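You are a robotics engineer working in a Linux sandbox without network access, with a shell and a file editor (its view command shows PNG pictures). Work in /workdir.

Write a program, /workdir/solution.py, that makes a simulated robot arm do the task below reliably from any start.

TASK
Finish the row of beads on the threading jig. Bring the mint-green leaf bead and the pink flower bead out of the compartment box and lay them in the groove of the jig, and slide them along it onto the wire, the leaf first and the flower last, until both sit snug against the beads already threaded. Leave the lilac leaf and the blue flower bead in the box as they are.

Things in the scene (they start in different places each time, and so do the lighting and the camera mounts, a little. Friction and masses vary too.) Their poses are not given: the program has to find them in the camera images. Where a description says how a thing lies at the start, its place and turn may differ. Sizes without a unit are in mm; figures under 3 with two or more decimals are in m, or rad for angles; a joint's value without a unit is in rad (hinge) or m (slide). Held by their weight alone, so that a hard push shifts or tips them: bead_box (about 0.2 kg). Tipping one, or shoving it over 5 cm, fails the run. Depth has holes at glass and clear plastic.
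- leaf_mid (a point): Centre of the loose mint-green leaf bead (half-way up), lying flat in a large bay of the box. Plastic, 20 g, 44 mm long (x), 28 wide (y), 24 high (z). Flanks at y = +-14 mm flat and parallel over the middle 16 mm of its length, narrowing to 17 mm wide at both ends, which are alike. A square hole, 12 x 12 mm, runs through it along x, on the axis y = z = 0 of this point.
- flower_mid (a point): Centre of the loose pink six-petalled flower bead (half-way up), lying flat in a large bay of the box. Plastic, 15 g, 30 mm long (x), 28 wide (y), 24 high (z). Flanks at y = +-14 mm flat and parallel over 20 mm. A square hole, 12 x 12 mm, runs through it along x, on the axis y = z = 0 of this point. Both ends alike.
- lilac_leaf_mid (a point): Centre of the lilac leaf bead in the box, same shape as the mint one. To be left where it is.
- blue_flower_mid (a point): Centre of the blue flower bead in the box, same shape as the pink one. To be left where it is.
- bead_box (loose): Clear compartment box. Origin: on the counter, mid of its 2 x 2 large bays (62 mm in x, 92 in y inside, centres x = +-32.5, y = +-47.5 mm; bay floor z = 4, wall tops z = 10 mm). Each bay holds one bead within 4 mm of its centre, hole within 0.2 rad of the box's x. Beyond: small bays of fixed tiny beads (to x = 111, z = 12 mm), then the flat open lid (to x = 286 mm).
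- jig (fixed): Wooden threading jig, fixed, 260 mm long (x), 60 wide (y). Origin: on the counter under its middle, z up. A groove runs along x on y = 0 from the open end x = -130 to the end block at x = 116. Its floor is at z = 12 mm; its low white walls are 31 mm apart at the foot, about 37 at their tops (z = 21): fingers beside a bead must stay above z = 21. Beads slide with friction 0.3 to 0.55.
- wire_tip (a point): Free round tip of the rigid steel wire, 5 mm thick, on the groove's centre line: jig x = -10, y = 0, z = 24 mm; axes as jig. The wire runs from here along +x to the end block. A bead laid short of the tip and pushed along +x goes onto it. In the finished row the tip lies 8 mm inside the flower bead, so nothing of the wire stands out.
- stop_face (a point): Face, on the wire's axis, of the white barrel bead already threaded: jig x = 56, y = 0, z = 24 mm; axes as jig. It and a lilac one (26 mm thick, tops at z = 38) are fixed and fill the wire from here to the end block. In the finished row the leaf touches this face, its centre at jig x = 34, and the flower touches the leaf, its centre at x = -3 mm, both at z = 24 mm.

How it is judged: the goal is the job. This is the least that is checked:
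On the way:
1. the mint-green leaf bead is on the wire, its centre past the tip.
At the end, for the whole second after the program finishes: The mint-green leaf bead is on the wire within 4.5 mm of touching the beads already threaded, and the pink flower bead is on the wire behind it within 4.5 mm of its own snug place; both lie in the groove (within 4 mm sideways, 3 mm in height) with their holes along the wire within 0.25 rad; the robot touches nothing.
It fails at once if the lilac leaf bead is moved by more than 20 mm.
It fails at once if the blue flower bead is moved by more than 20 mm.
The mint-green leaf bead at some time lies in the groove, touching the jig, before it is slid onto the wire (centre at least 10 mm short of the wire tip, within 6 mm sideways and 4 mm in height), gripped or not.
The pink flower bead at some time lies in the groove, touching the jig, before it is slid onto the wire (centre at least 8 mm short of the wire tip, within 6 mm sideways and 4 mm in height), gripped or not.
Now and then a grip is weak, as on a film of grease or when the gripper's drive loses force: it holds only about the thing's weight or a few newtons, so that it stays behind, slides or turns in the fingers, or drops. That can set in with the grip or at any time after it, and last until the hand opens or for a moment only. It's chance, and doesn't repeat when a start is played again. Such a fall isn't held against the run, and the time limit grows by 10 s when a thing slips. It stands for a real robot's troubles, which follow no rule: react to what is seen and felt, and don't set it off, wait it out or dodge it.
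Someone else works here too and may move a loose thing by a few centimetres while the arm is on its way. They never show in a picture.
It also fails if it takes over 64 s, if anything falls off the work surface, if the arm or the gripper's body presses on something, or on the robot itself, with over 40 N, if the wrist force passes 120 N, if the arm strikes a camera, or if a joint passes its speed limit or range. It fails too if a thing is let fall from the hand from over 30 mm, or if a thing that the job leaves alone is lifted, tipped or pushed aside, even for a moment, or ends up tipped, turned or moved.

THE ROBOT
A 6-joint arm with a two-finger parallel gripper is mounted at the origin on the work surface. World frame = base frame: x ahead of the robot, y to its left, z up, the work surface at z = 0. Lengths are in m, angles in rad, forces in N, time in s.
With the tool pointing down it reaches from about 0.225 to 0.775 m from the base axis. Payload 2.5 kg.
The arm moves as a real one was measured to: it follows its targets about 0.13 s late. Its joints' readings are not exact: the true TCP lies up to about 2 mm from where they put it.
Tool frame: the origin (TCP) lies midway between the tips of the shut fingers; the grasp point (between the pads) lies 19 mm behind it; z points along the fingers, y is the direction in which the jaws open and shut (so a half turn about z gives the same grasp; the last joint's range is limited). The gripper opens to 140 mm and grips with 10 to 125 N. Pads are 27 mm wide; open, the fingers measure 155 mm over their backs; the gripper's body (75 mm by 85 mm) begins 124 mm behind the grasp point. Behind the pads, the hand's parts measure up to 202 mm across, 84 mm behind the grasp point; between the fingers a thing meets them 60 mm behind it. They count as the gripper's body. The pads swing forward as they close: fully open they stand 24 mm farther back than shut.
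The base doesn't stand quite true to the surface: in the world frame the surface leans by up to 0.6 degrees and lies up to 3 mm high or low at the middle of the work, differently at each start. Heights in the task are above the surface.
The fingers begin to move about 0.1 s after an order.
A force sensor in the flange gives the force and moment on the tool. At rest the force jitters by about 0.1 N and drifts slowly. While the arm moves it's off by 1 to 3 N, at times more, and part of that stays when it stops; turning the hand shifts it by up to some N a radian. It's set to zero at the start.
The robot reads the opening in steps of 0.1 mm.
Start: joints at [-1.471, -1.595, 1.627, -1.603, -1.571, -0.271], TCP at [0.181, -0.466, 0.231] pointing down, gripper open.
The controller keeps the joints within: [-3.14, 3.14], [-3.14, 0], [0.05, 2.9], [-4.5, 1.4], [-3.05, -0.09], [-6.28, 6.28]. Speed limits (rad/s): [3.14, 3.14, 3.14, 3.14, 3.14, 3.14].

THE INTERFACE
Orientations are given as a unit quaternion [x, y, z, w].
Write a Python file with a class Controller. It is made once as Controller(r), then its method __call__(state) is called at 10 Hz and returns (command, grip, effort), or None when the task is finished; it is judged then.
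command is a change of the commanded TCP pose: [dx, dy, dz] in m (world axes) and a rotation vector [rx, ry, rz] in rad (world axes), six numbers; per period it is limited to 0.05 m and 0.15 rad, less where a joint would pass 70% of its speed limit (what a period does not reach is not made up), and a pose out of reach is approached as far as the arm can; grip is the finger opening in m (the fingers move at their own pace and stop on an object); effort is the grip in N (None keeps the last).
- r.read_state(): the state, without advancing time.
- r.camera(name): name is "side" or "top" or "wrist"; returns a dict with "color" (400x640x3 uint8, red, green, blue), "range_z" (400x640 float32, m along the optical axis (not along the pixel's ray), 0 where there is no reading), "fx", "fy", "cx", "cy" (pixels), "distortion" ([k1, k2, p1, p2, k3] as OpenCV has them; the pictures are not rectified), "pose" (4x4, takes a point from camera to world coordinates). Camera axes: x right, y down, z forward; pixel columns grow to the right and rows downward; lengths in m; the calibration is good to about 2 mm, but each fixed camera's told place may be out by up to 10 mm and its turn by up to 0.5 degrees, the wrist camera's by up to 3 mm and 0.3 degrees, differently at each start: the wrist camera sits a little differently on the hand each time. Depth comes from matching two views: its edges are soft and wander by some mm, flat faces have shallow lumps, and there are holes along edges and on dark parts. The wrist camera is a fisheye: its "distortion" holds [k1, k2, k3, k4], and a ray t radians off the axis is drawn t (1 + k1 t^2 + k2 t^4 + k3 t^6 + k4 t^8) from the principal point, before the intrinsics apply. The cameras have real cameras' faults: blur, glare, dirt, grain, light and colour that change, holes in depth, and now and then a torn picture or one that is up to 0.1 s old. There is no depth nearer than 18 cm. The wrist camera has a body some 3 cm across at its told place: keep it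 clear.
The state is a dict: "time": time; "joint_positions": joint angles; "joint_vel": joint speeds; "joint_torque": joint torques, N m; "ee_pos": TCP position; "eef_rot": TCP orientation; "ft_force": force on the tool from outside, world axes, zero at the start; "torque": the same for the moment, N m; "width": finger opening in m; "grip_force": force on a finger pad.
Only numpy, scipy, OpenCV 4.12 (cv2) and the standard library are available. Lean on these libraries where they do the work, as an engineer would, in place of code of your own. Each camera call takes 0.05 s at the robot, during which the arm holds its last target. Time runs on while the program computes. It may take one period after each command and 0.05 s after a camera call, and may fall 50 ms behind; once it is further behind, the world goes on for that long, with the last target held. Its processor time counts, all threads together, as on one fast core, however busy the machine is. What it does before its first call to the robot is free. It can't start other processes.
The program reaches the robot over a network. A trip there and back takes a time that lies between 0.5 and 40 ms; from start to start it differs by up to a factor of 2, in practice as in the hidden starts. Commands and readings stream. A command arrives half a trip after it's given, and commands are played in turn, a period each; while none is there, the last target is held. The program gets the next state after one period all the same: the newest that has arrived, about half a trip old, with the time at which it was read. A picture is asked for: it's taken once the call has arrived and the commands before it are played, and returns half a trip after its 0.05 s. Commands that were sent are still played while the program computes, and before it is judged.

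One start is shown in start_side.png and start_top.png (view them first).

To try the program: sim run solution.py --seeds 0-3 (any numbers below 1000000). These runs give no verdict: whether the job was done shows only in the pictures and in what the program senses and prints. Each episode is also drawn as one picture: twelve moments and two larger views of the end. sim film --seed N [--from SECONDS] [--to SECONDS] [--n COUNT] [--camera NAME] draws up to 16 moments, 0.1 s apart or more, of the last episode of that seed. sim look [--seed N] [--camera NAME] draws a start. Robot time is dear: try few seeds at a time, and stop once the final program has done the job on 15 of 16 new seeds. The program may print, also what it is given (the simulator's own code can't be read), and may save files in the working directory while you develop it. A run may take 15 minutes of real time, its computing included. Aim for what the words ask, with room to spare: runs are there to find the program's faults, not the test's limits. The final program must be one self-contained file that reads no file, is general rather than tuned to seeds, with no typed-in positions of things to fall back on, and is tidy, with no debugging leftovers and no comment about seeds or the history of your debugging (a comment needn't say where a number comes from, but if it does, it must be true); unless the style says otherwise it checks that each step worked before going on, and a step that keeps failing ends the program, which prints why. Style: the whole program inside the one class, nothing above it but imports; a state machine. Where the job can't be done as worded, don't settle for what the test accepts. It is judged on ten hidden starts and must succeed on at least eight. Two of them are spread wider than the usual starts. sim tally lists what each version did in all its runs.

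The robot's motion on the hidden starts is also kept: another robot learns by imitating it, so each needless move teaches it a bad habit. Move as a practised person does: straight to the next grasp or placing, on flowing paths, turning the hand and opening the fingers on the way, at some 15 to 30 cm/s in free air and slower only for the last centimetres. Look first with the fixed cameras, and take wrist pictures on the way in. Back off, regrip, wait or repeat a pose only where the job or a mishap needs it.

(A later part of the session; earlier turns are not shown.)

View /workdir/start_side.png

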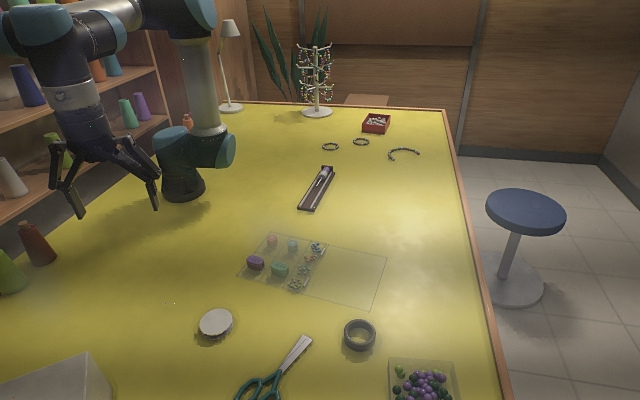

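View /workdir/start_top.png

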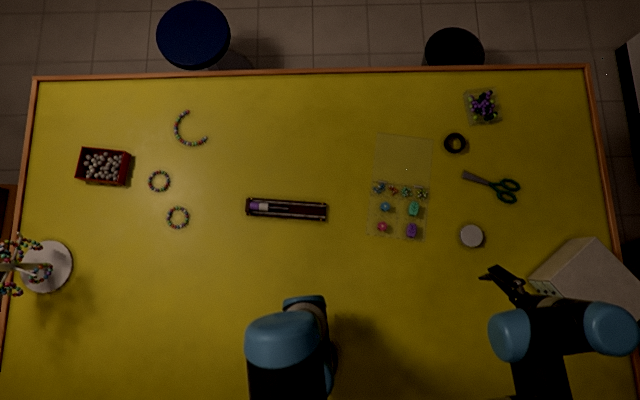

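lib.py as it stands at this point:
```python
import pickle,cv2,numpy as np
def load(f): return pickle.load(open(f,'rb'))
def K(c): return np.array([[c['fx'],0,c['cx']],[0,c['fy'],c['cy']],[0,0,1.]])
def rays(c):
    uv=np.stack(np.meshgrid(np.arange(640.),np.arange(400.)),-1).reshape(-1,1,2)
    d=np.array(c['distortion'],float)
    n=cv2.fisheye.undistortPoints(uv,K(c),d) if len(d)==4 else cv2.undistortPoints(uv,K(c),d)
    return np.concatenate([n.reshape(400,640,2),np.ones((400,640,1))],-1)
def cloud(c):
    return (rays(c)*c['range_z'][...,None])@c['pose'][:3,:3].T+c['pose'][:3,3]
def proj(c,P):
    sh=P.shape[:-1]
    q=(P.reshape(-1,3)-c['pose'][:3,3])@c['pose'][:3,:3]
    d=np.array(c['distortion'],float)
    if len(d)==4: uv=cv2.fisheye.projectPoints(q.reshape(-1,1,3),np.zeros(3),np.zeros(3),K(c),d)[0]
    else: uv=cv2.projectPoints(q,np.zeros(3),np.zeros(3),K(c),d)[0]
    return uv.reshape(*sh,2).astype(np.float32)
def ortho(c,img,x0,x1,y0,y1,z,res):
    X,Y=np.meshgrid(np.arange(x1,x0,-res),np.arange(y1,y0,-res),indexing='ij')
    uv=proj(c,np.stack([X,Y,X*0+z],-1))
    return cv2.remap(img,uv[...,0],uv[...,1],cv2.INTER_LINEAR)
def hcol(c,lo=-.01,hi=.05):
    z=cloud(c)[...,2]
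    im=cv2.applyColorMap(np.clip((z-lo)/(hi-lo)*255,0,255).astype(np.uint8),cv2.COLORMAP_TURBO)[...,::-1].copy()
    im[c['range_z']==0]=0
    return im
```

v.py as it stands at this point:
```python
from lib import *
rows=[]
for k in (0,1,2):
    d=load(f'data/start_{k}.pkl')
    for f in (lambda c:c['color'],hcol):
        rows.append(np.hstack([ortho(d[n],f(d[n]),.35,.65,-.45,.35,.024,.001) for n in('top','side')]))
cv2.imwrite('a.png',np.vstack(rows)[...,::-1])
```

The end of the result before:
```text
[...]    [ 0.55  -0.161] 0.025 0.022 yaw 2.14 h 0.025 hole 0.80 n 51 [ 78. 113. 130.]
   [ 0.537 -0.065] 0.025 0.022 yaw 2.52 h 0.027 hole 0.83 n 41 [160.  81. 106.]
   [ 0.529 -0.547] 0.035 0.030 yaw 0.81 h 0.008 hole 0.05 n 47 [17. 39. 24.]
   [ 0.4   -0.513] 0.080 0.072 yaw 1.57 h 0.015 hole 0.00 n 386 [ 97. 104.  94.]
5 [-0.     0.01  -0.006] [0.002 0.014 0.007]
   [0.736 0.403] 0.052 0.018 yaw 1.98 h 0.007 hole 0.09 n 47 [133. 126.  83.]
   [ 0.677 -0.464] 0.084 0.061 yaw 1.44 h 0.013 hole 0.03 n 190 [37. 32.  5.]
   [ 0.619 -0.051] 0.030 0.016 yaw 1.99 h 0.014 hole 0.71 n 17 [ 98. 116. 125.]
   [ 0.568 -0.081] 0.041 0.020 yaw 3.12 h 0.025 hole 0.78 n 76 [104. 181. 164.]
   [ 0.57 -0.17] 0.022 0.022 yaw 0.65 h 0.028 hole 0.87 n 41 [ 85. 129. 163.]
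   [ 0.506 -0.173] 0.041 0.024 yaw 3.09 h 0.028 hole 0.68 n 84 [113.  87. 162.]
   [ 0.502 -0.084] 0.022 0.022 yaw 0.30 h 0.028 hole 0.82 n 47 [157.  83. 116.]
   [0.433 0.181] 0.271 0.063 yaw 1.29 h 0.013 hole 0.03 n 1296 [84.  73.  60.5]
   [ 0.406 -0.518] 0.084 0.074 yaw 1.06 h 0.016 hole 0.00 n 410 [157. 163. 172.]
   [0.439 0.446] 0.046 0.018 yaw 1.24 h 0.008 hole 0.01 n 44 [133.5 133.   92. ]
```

```bash
cd /workdir; cat > probe2.py <<'E'
import numpy as np, pickle, time, os, sys, cv2
from scipy.spatial.transform import Rotation as R
E
sed -n '2,$p' lib.py >> probe2.py; sed -n '2,/^if __name/p' coarse.py | head -n -1 >> probe2.py
cat >> probe2.py <<'E'
class Controller:
    def __init__(s,r):
        s.r=r; s.g=s.run(); s.log=[]; s.pics=[]; s.w=.055
    def __call__(s,st):
        s.st=st
        c=next(s.g,None)
        s.log.append((st,getattr(s,'cmd',None)))
        if c is None:
            pickle.dump(dict(log=s.log,pics=s.pics),open(f'/workdir/data/p2_{s.tag}.pkl','wb')); return None
        return np.r_[c[:3],0,0,c[3]],s.w,30
    def go(s,goal,T,hold=4):
        a=s.cmd.copy(); n=int(T*10)
        for i in range(1,n+1):
            u=i/n; u=u*u*(3-2*u); c=a+(np.array(goal)-a)*u; d=c-s.cmd; s.cmd=c; yield d
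        for i in range(hold): yield np.zeros(4)
    def pic(s,name):
        c=s.r.camera('wrist'); s.pics.append((name,c,s.st,s.r.read_state()))
    def run(s):
        top=s.r.camera('top'); s.pics.append(('top',top,s.st,s.st))
        pl,leaf,fl,j=scene(top); s.tag='%d'%(j['xy'][0]*1000)
        x=R.from_quat(s.st['eef_rot']).as_matrix()[:,0]; print(x)
        s.cmd=np.r_[s.st['ee_pos'],np.arctan2(x[1],x[0])]
        ly=(leaf['yaw']+np.pi/2)%np.pi-np.pi/2
        for nm,b in (('leaf',leaf),('fl',fl)):
            for z,T in ((.12,1.5),(.05,.6)):
                yield from s.go([*b['xy'],z,ly],T); s.pic(f'{nm}{z}')
        jy=(j['yaw']+np.pi)%(2*np.pi)-np.pi
        p=j['xy']-.06*np.array([np.cos(jy),np.sin(jy)])
        yield from s.go([*p,.11,jy],1.8); s.pic('jig.11')
        s.w=.028
        yield from s.go([*p,.05,jy],.6); s.pic('jig.05')
E
sim run probe2.py --seeds 3-4; cat > v.py <<'E'
from lib import *
import glob
for f,o in zip(sorted(glob.glob('data/p2_*')),'ab'):
    d=load(f); p=d['pics'][1:]
    a=np.hstack([np.vstack([q[1]['color'],hcol(q[1])]) for q in p[:3]]); b=np.hstack([np.vstack([q[1]['color'],hcol(q[1])]) for q in p[3:]])
    cv2.imwrite(o+'.png',np.vstack([a,b])[...,::-1])
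E
python3 v.py
```

View /workdir/a.png

View /workdir/b.png

```text
seed 3: ran (10.77 s)
  peaks (forces smoothed over 0.04 s; joint_speed as a share of its limit): {'wrist_N': 1.04, 'joint_speed': 0.24}
  printed:
    [ 3.62357754e-01 -9.32039086e-01  5.77027209e-06]
seed 4: ran (10.77 s)
  peaks (forces smoothed over 0.04 s; joint_speed as a share of its limit): {'wrist_N': 1.76, 'joint_speed': 0.38}
  printed:
    [ 3.62357754e-01 -9.32039086e-01 -9.00658386e-06]
seed 3 drawn, picture: /workdir/pics/film_8_3.png
seed 4 drawn, picture: /workdir/pics/film_8_4.png
2 run
```

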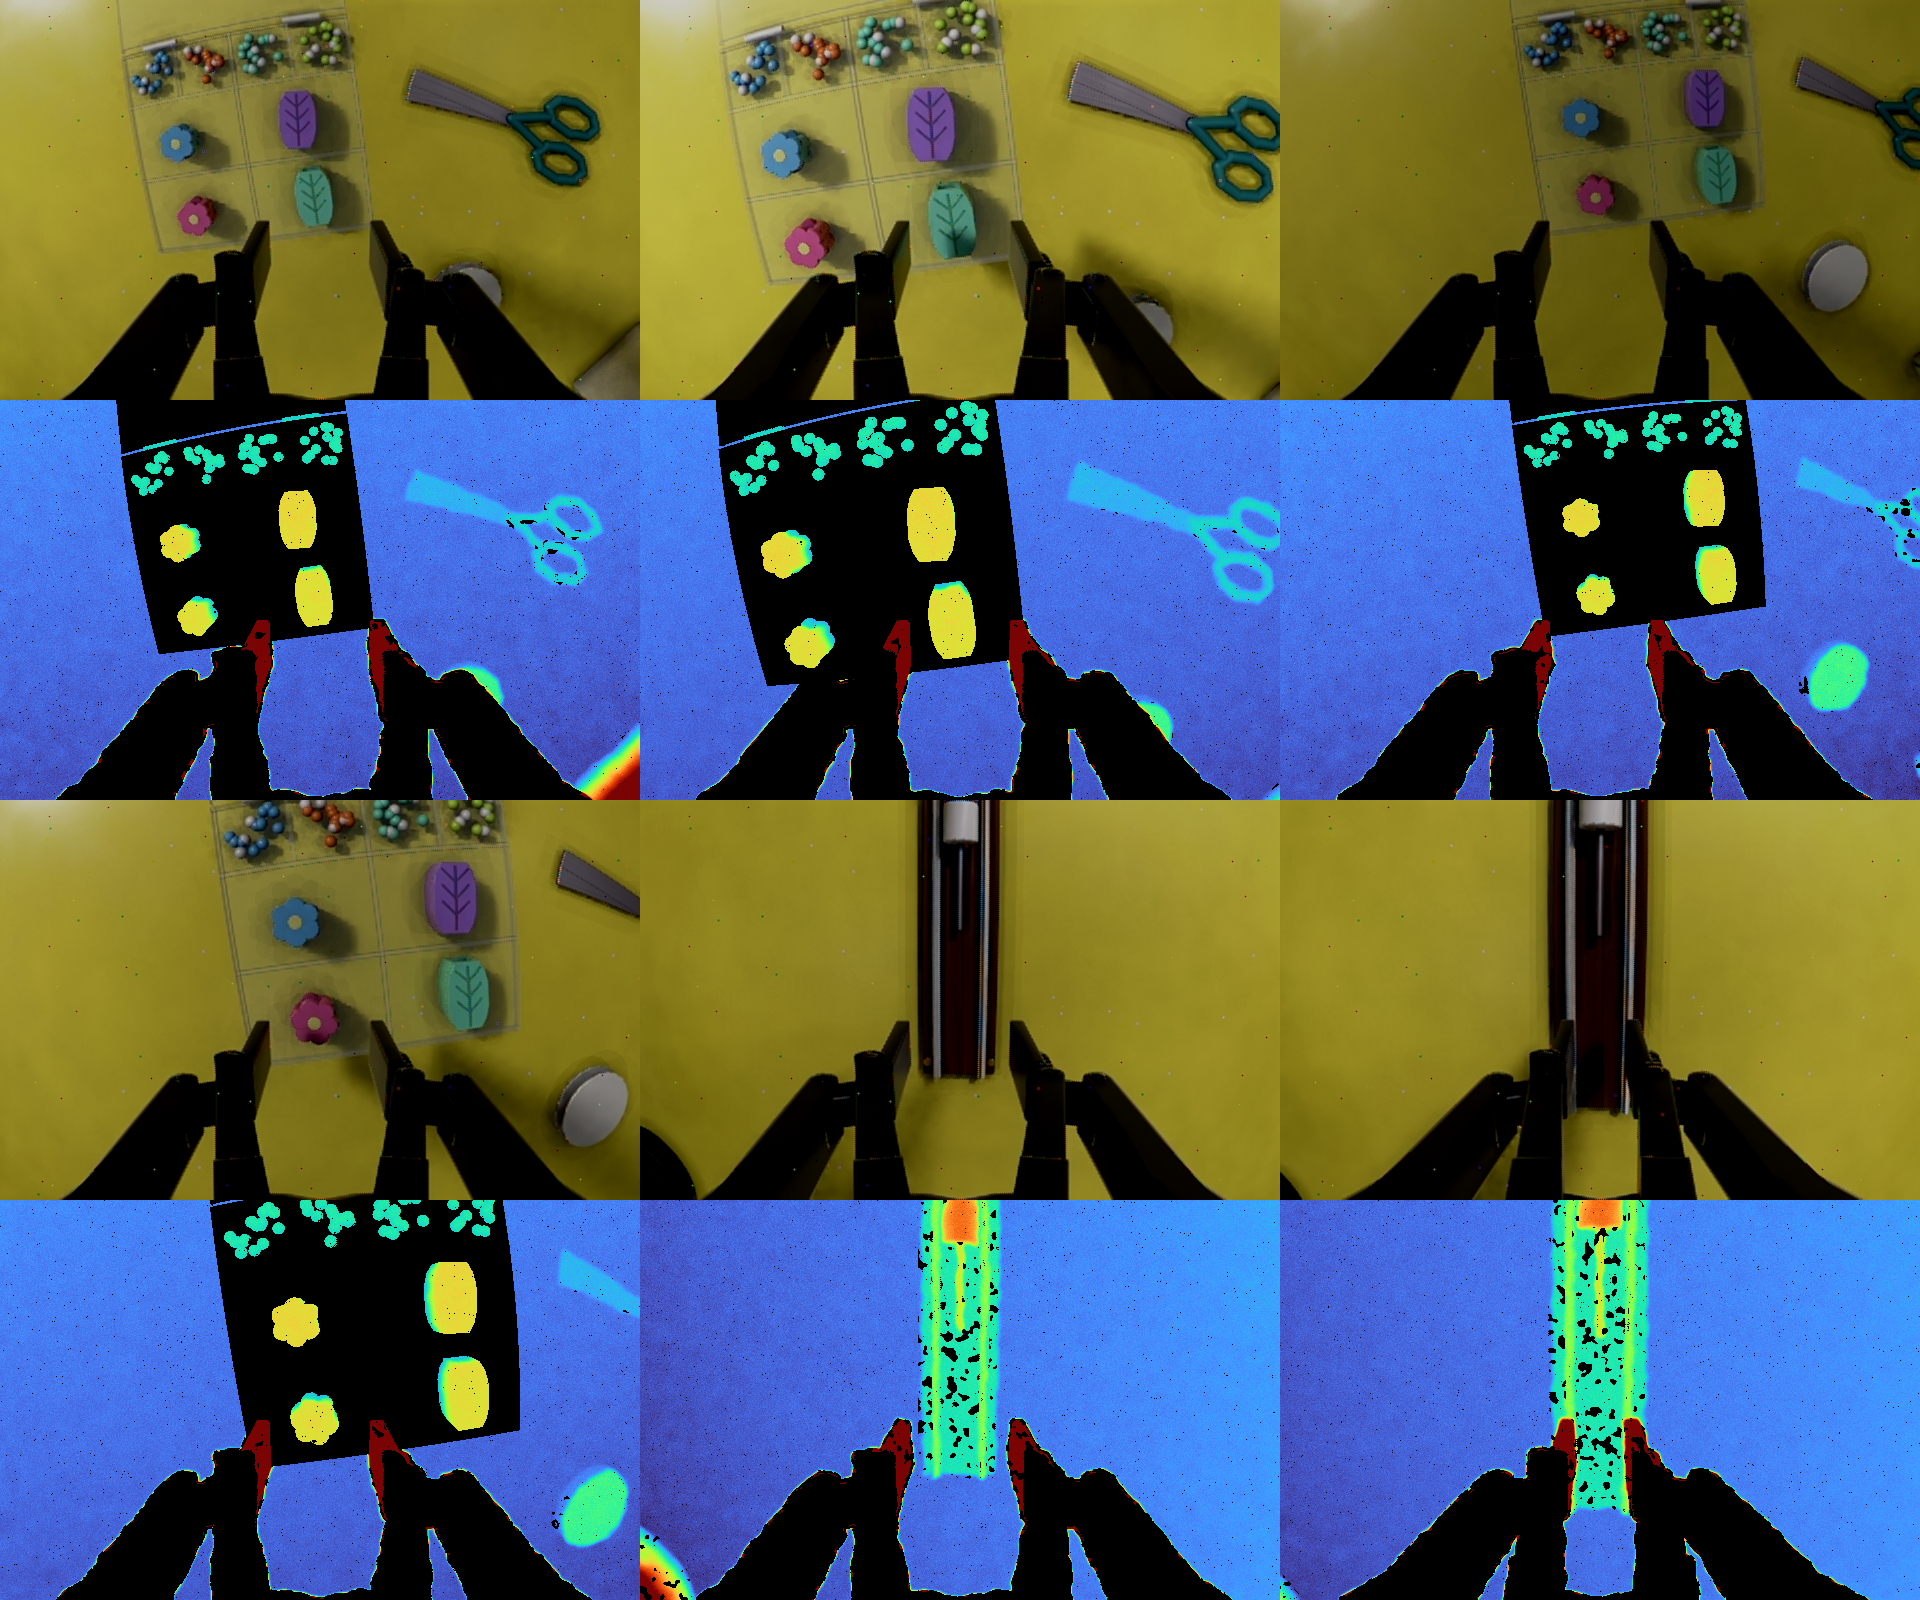

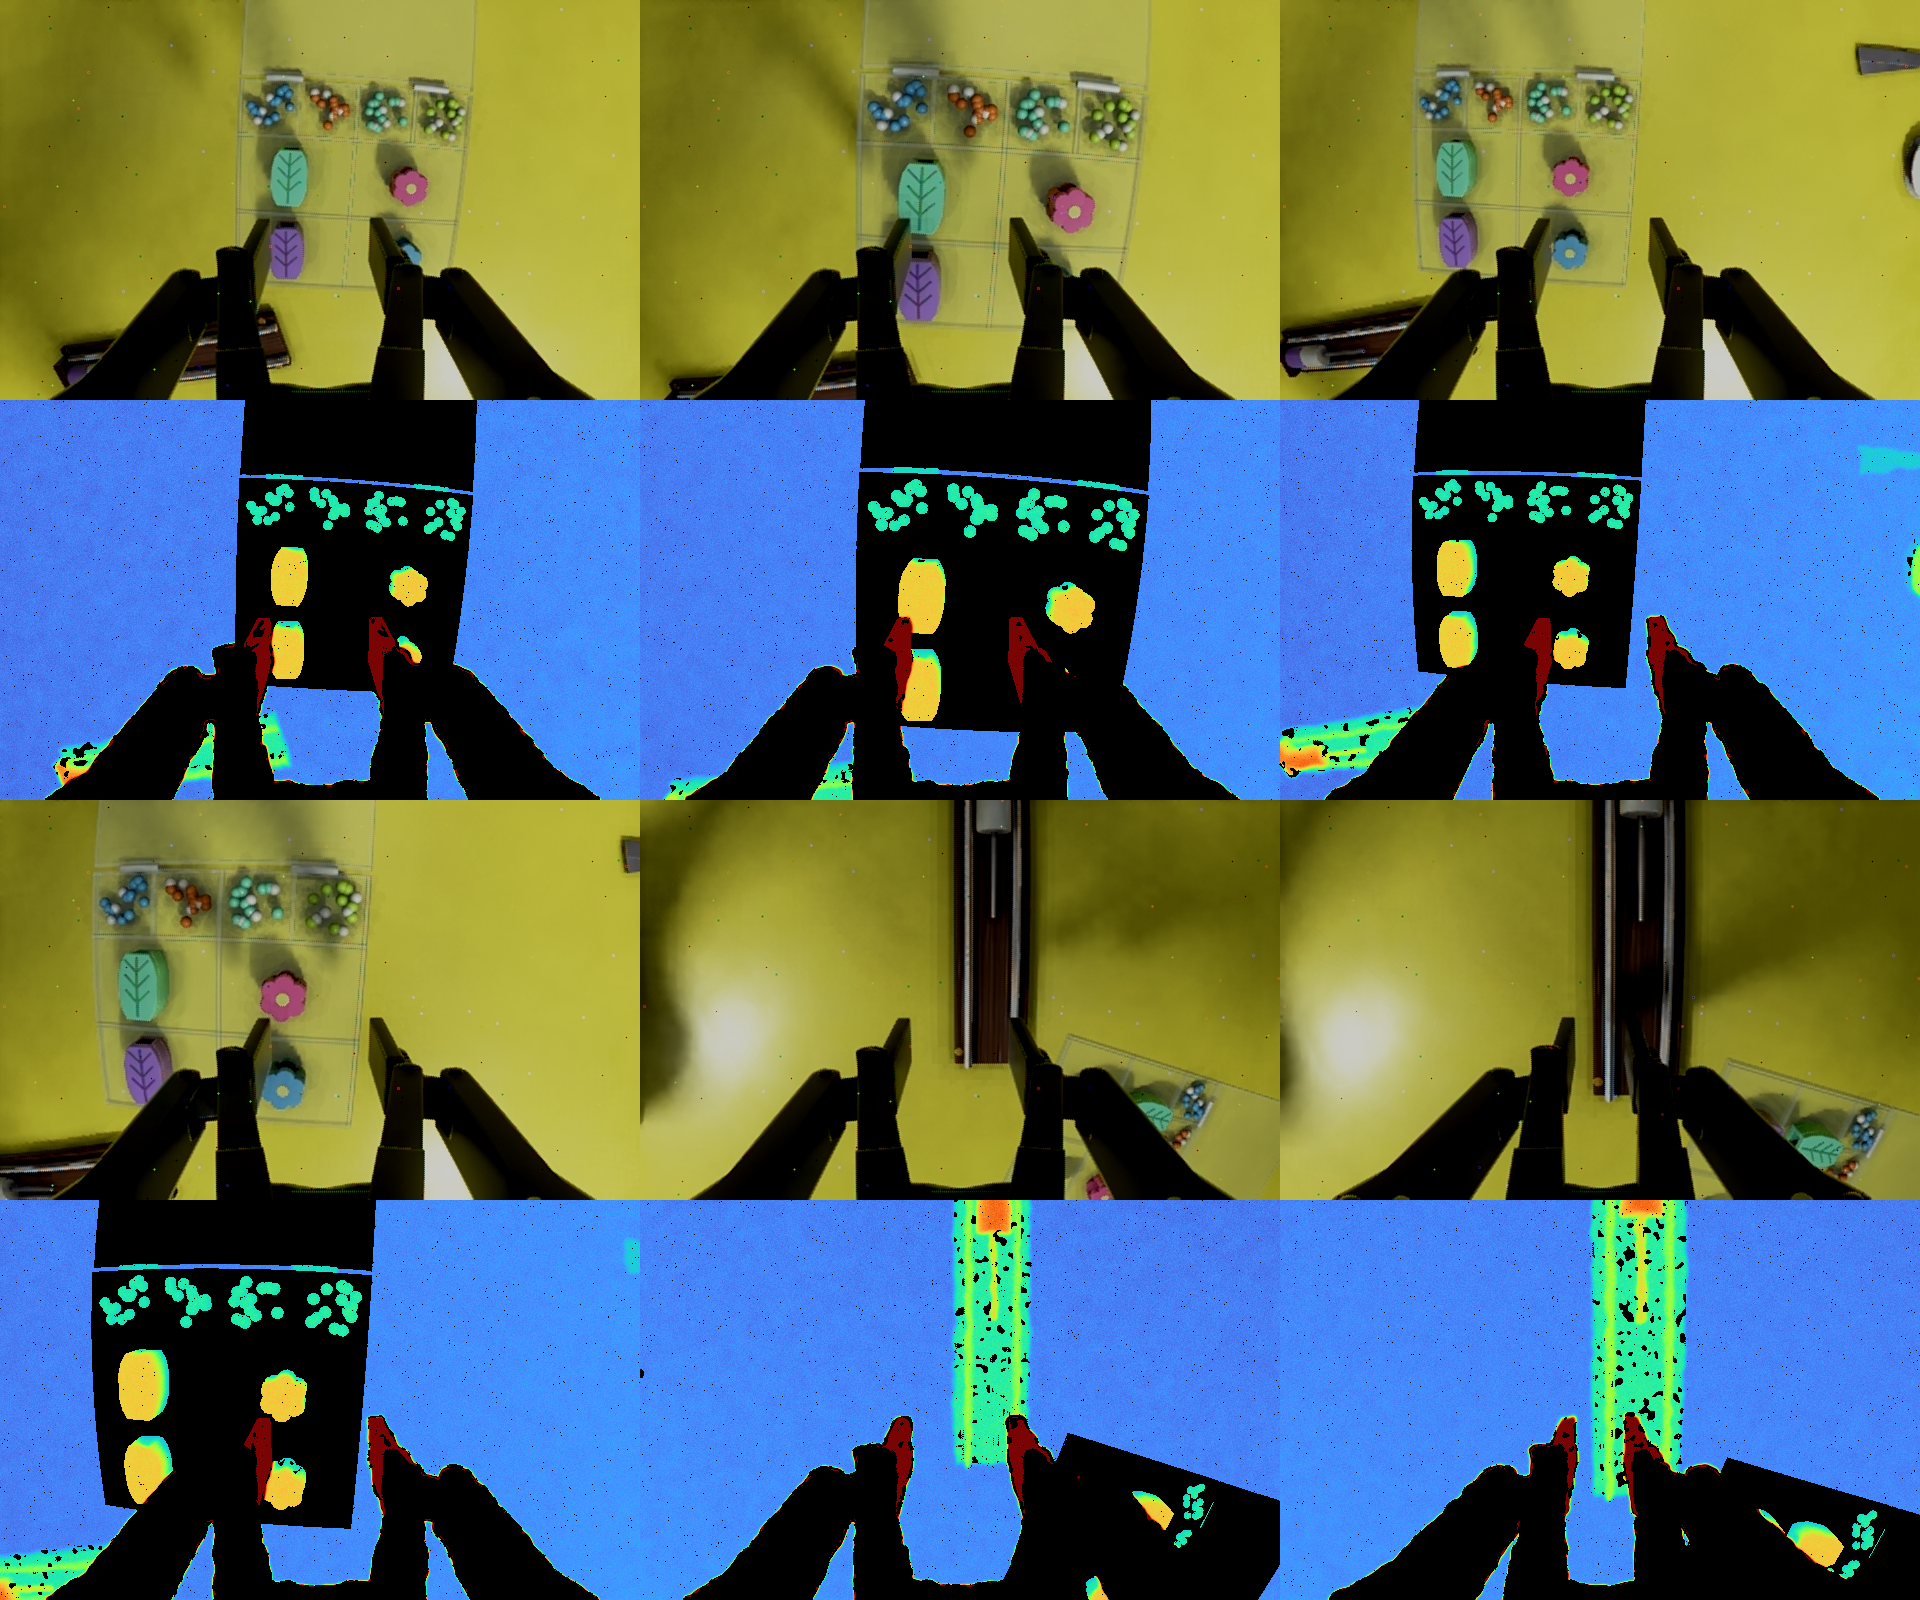

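```bash
cd /workdir; cat > v.py <<'E'
from lib import *
from scipy.spatial.transform import Rotation as R
import glob
np.set_printoptions(precision=4,suppress=True,linewidth=160)
T=[]
for f in sorted(glob.glob('data/p2_*')):
    d=load(f); p=d['pics'][1:]
    print(f)
    for nm,c,s0,s1 in p:
        Rt=R.from_quat(s1['eef_rot']).as_matrix()
        print(nm,s0['time'],s1['time'],Rt.T@(c['pose'][:3,3]-s1['ee_pos']),R.from_matrix(Rt.T@c['pose'][:3,:3]).as_euler('zyx',degrees=True), s1['width'])
    if not T:
      for st,cmd in d['log'][:36]:
        x=R.from_quat(st['eef_rot']).as_matrix()[:,0]
        print('%.3f'%st['time'],cmd,st['ee_pos'],'%.4f'%np.arctan2(x[1],x[0]),st['ft_force'],st['width'])
    row=[]
    for i,(u,v) in ((1,(300,215)),(3,(300,210)),(3,(300,120) if not T else (285,280)),(5,(340,60))):
        c=p[i][1]
        row.append(np.vstack([cv2.resize(im[v-50:v+50,u-50:u+50],None,fx=4,fy=4,interpolation=cv2.INTER_NEAREST) for im in (c['color'],hcol(c,0,.04))]))
    T.append(np.hstack(row))
cv2.imwrite('a.png',np.vstack(T)[...,::-1])
E
python3 v.py
```

View /workdir/a.png

View /workdir/pics/film_8_4.png

```text
data/p2_450.pkl
leaf0.12 1.9583 2.025 [ 0.0771  0.0014 -0.2235] [ 89.9911 -13.166   -0.01  ] 0.054980999999999995
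leaf0.05 3.025 3.0917 [ 0.0771  0.0014 -0.2235] [ 89.9881 -13.167   -0.0085] 0.054980999999999995
fl0.12 4.9917 5.0583 [ 0.0771  0.0014 -0.2235] [ 89.9884 -13.1666  -0.0101] 0.054980999999999995
fl0.05 6.0583 6.125 [ 0.0771  0.0014 -0.2235] [ 89.9867 -13.1662  -0.0099] 0.054980999999999995
jig.11 8.325 8.3917 [ 0.0771  0.0014 -0.2235] [ 89.9899 -13.1657  -0.0099] 0.054980999999999995
jig.05 9.3917 9.4583 [ 0.0771  0.0014 -0.2235] [ 89.9888 -13.1666  -0.0098] 0.028012
0.000 [ 0.185  -0.4651  0.2298 -1.1854] [ 0.1812 -0.466   0.2312] -1.2000 [0. 0. 0.] 0.14006
0.158 [ 0.1959 -0.4625  0.2258 -1.1442] [ 0.1815 -0.466   0.2311] -1.1985 [-0.7131  0.351   0.5203] 0.14006
0.258 [ 0.2126 -0.4585  0.2196 -1.0805] [ 0.1847 -0.4653  0.2299] -1.1861 [-1.3062  0.0022 -0.0903] 0.12188199999999999
0.358 [ 0.2342 -0.4533  0.2117 -0.9985] [ 0.1935 -0.4633  0.2267] -1.1527 [-1.5262 -0.6296 -1.372 ] 0.09684999999999999
0.458 [ 0.2595 -0.4473  0.2024 -0.9022] [ 0.2082 -0.4599  0.2213] -1.0969 [-1.9287 -2.1936 -0.284 ] 0.07181799999999999
0.558 [ 0.2875 -0.4406  0.1921 -0.7956] [ 0.228  -0.4553  0.214 ] -1.0217 [-1.7033 -0.1394  1.1666] 0.05513
0.658 [ 0.3172 -0.4335  0.1812 -0.683 ] [ 0.2519 -0.4497  0.2053] -0.9309 [-1.1235  0.6703  0.196 ] 0.054980999999999995
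0.758 [ 0.3473 -0.4263  0.17   -0.5682] [ 0.2788 -0.4433  0.1954] -0.8286 [-1.8107 -0.2337 -0.3985] 0.054980999999999995
0.858 [ 0.377  -0.4192  0.1591 -0.4556] [ 0.3077 -0.4365  0.1848] -0.7188 [-0.2373  2.2918 -0.7595] 0.054980999999999995
0.958 [ 0.405  -0.4125  0.1488 -0.349 ] [ 0.3375 -0.4294  0.1739] -0.6056 [-0.8333  0.4912 -0.705 ] 0.054980999999999995
1.058 [ 0.4303 -0.4064  0.1395 -0.2527] [ 0.367  -0.4223  0.163 ] -0.4931 [-0.4202  1.1677 -2.3573] 0.054980999999999995
1.158 [ 0.4519 -0.4013  0.1316 -0.1707] [ 0.3954 -0.4154  0.1525] -0.3855 [ 0.0144  1.0751 -1.1616] 0.054980999999999995
1.258 [ 0.4686 -0.3973  0.1254 -0.107 ] [ 0.4214 -0.409   0.1429] -0.2867 [-0.6537 -1.0563 -0.937 ] 0.054980999999999995
1.358 [ 0.4795 -0.3947  0.1214 -0.0658] [ 0.444  -0.4034  0.1345] -0.2009 [-0.8652 -1.1398  0.6023] 0.054980999999999995
1.458 [ 0.4833 -0.3937  0.12   -0.0512] [ 0.4621 -0.3989  0.1278] -0.1321 [ 0.681  -0.1592 -0.6376] 0.054980999999999995
1.558 [ 0.4833 -0.3937  0.12   -0.0512] [ 0.4747 -0.3958  0.1231] -0.0845 [-0.8709 -0.515  -1.3351] 0.054980999999999995
1.658 [ 0.4833 -0.3937  0.12   -0.0512] [ 0.481  -0.3942  0.1208] -0.0605 [-1.1263  0.8719 -0.5524] 0.054980999999999995
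1.758 [ 0.4833 -0.3937  0.12   -0.0512] [ 0.4828 -0.3938  0.1201] -0.0532 [-1.5512 -0.3046  0.0929] 0.054980999999999995
1.858 [ 0.4833 -0.3937  0.12   -0.0512] [ 0.4832 -0.3937  0.12  ] -0.0516 [-1.6348 -0.5792 -0.3193] 0.054980999999999995
1.958 [ 0.4833 -0.3937  0.1148 -0.0512] [ 0.4833 -0.3937  0.12  ] -0.0513 [-1.3636 -0.2631 -0.5144] 0.054980999999999995
2.125 [ 0.4833 -0.3937  0.1019 -0.0512] [ 0.4834 -0.3938  0.1196] -0.0512 [-1.4383 -0.3872  0.1722] 0.054980999999999995
2.225 [ 0.4833 -0.3937  0.085  -0.0512] [ 0.4835 -0.3939  0.1155] -0.0512 [-1.164   0.0461  0.9578] 0.054980999999999995
2.325 [ 0.4833 -0.3937  0.0681 -0.0512] [ 0.4835 -0.394   0.1052] -0.0512 [-0.482   0.0679  0.5437] 0.054980999999999995
2.425 [ 0.4833 -0.3937  0.0552 -0.0512] [ 0.4835 -0.394   0.0901] -0.0512 [-0.8696 -0.7619  0.7346] 0.054980999999999995
2.525 [ 0.4833 -0.3937  0.05   -0.0512] [ 0.4834 -0.3938  0.0739] -0.0512 [-2.0582 -0.2928 -0.27  ] 0.054980999999999995
2.625 [ 0.4833 -0.3937  0.05   -0.0512] [ 0.4833 -0.3937  0.0603] -0.0512 [-0.3168  0.0921 -2.3083] 0.054980999999999995
2.725 [ 0.4833 -0.3937  0.05   -0.0512] [ 0.4832 -0.3936  0.0527] -0.0512 [-0.7327  0.1836 -1.4775] 0.054980999999999995
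2.825 [ 0.4833 -0.3937  0.05   -0.0512] [ 0.4832 -0.3936  0.0504] -0.0512 [-1.0312 -0.1348 -0.414 ] 0.054980999999999995
2.925 [ 0.4833 -0.3937  0.05   -0.0512] [ 0.4833 -0.3937  0.0501] -0.0512 [-0.931  -0.5584 -0.1804] 0.054980999999999995
3.025 [ 0.4832 -0.3925  0.0509 -0.0512] [ 0.4833 -0.3937  0.05  ] -0.0512 [-1.132  -0.5836  0.1858] 0.054980999999999995
3.192 [ 0.4827 -0.3889  0.0534 -0.0512] [ 0.4833 -0.3936  0.0501] -0.0513 [-0.9381 -0.2957 -0.5186] 0.054980999999999995
3.292 [ 0.482  -0.3833  0.0573 -0.0512] [ 0.4831 -0.3925  0.0508] -0.0513 [-1.1921 -0.9138 -0.7821] 0.054980999999999995
3.392 [ 0.4811 -0.3762  0.0623 -0.0512] [ 0.4827 -0.3896  0.0528] -0.0513 [-1.7269 -1.152  -1.0575] 0.054980999999999995
3.492 [ 0.48   -0.3678  0.0681 -0.0512] [ 0.4821 -0.3847  0.0562] -0.0513 [-0.9897 -0.8334 -0.3854] 0.054980999999999995
3.592 [ 0.4788 -0.3585  0.0746 -0.0512] [ 0.4813 -0.3782  0.0608] -0.0513 [-1.2995 -0.292  -0.52  ] 0.054980999999999995
3.692 [ 0.4775 -0.3486  0.0815 -0.0512] [ 0.4803 -0.3703  0.0664] -0.0513 [-1.0704 -0.0782 -0.6632] 0.054980999999999995
data/p2_491.pkl
leaf0.12 1.9583 2.025 [ 0.0771  0.0014 -0.2235] [ 89.9882 -13.1668  -0.0103] 0.054980999999999995
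leaf0.05 3.025 3.0917 [ 0.0771  0.0014 -0.2235] [ 89.9876 -13.1664  -0.0098] 0.054980999999999995
fl0.12 4.9917 5.0583 [ 0.0771  0.0014 -0.2235] [ 89.9902 -13.1659  -0.0093] 0.054980999999999995
fl0.05 6.0583 6.125 [ 0.0771  0.0014 -0.2235] [ 89.9876 -13.167   -0.0097] 0.054980999999999995
jig.11 8.325 8.3917 [ 0.0771  0.0014 -0.2235] [ 89.9899 -13.1665  -0.0098] 0.054980999999999995
jig.05 9.3917 9.4583 [ 0.0771  0.0014 -0.2235] [ 89.9879 -13.1665  -0.0085] 0.028012
```

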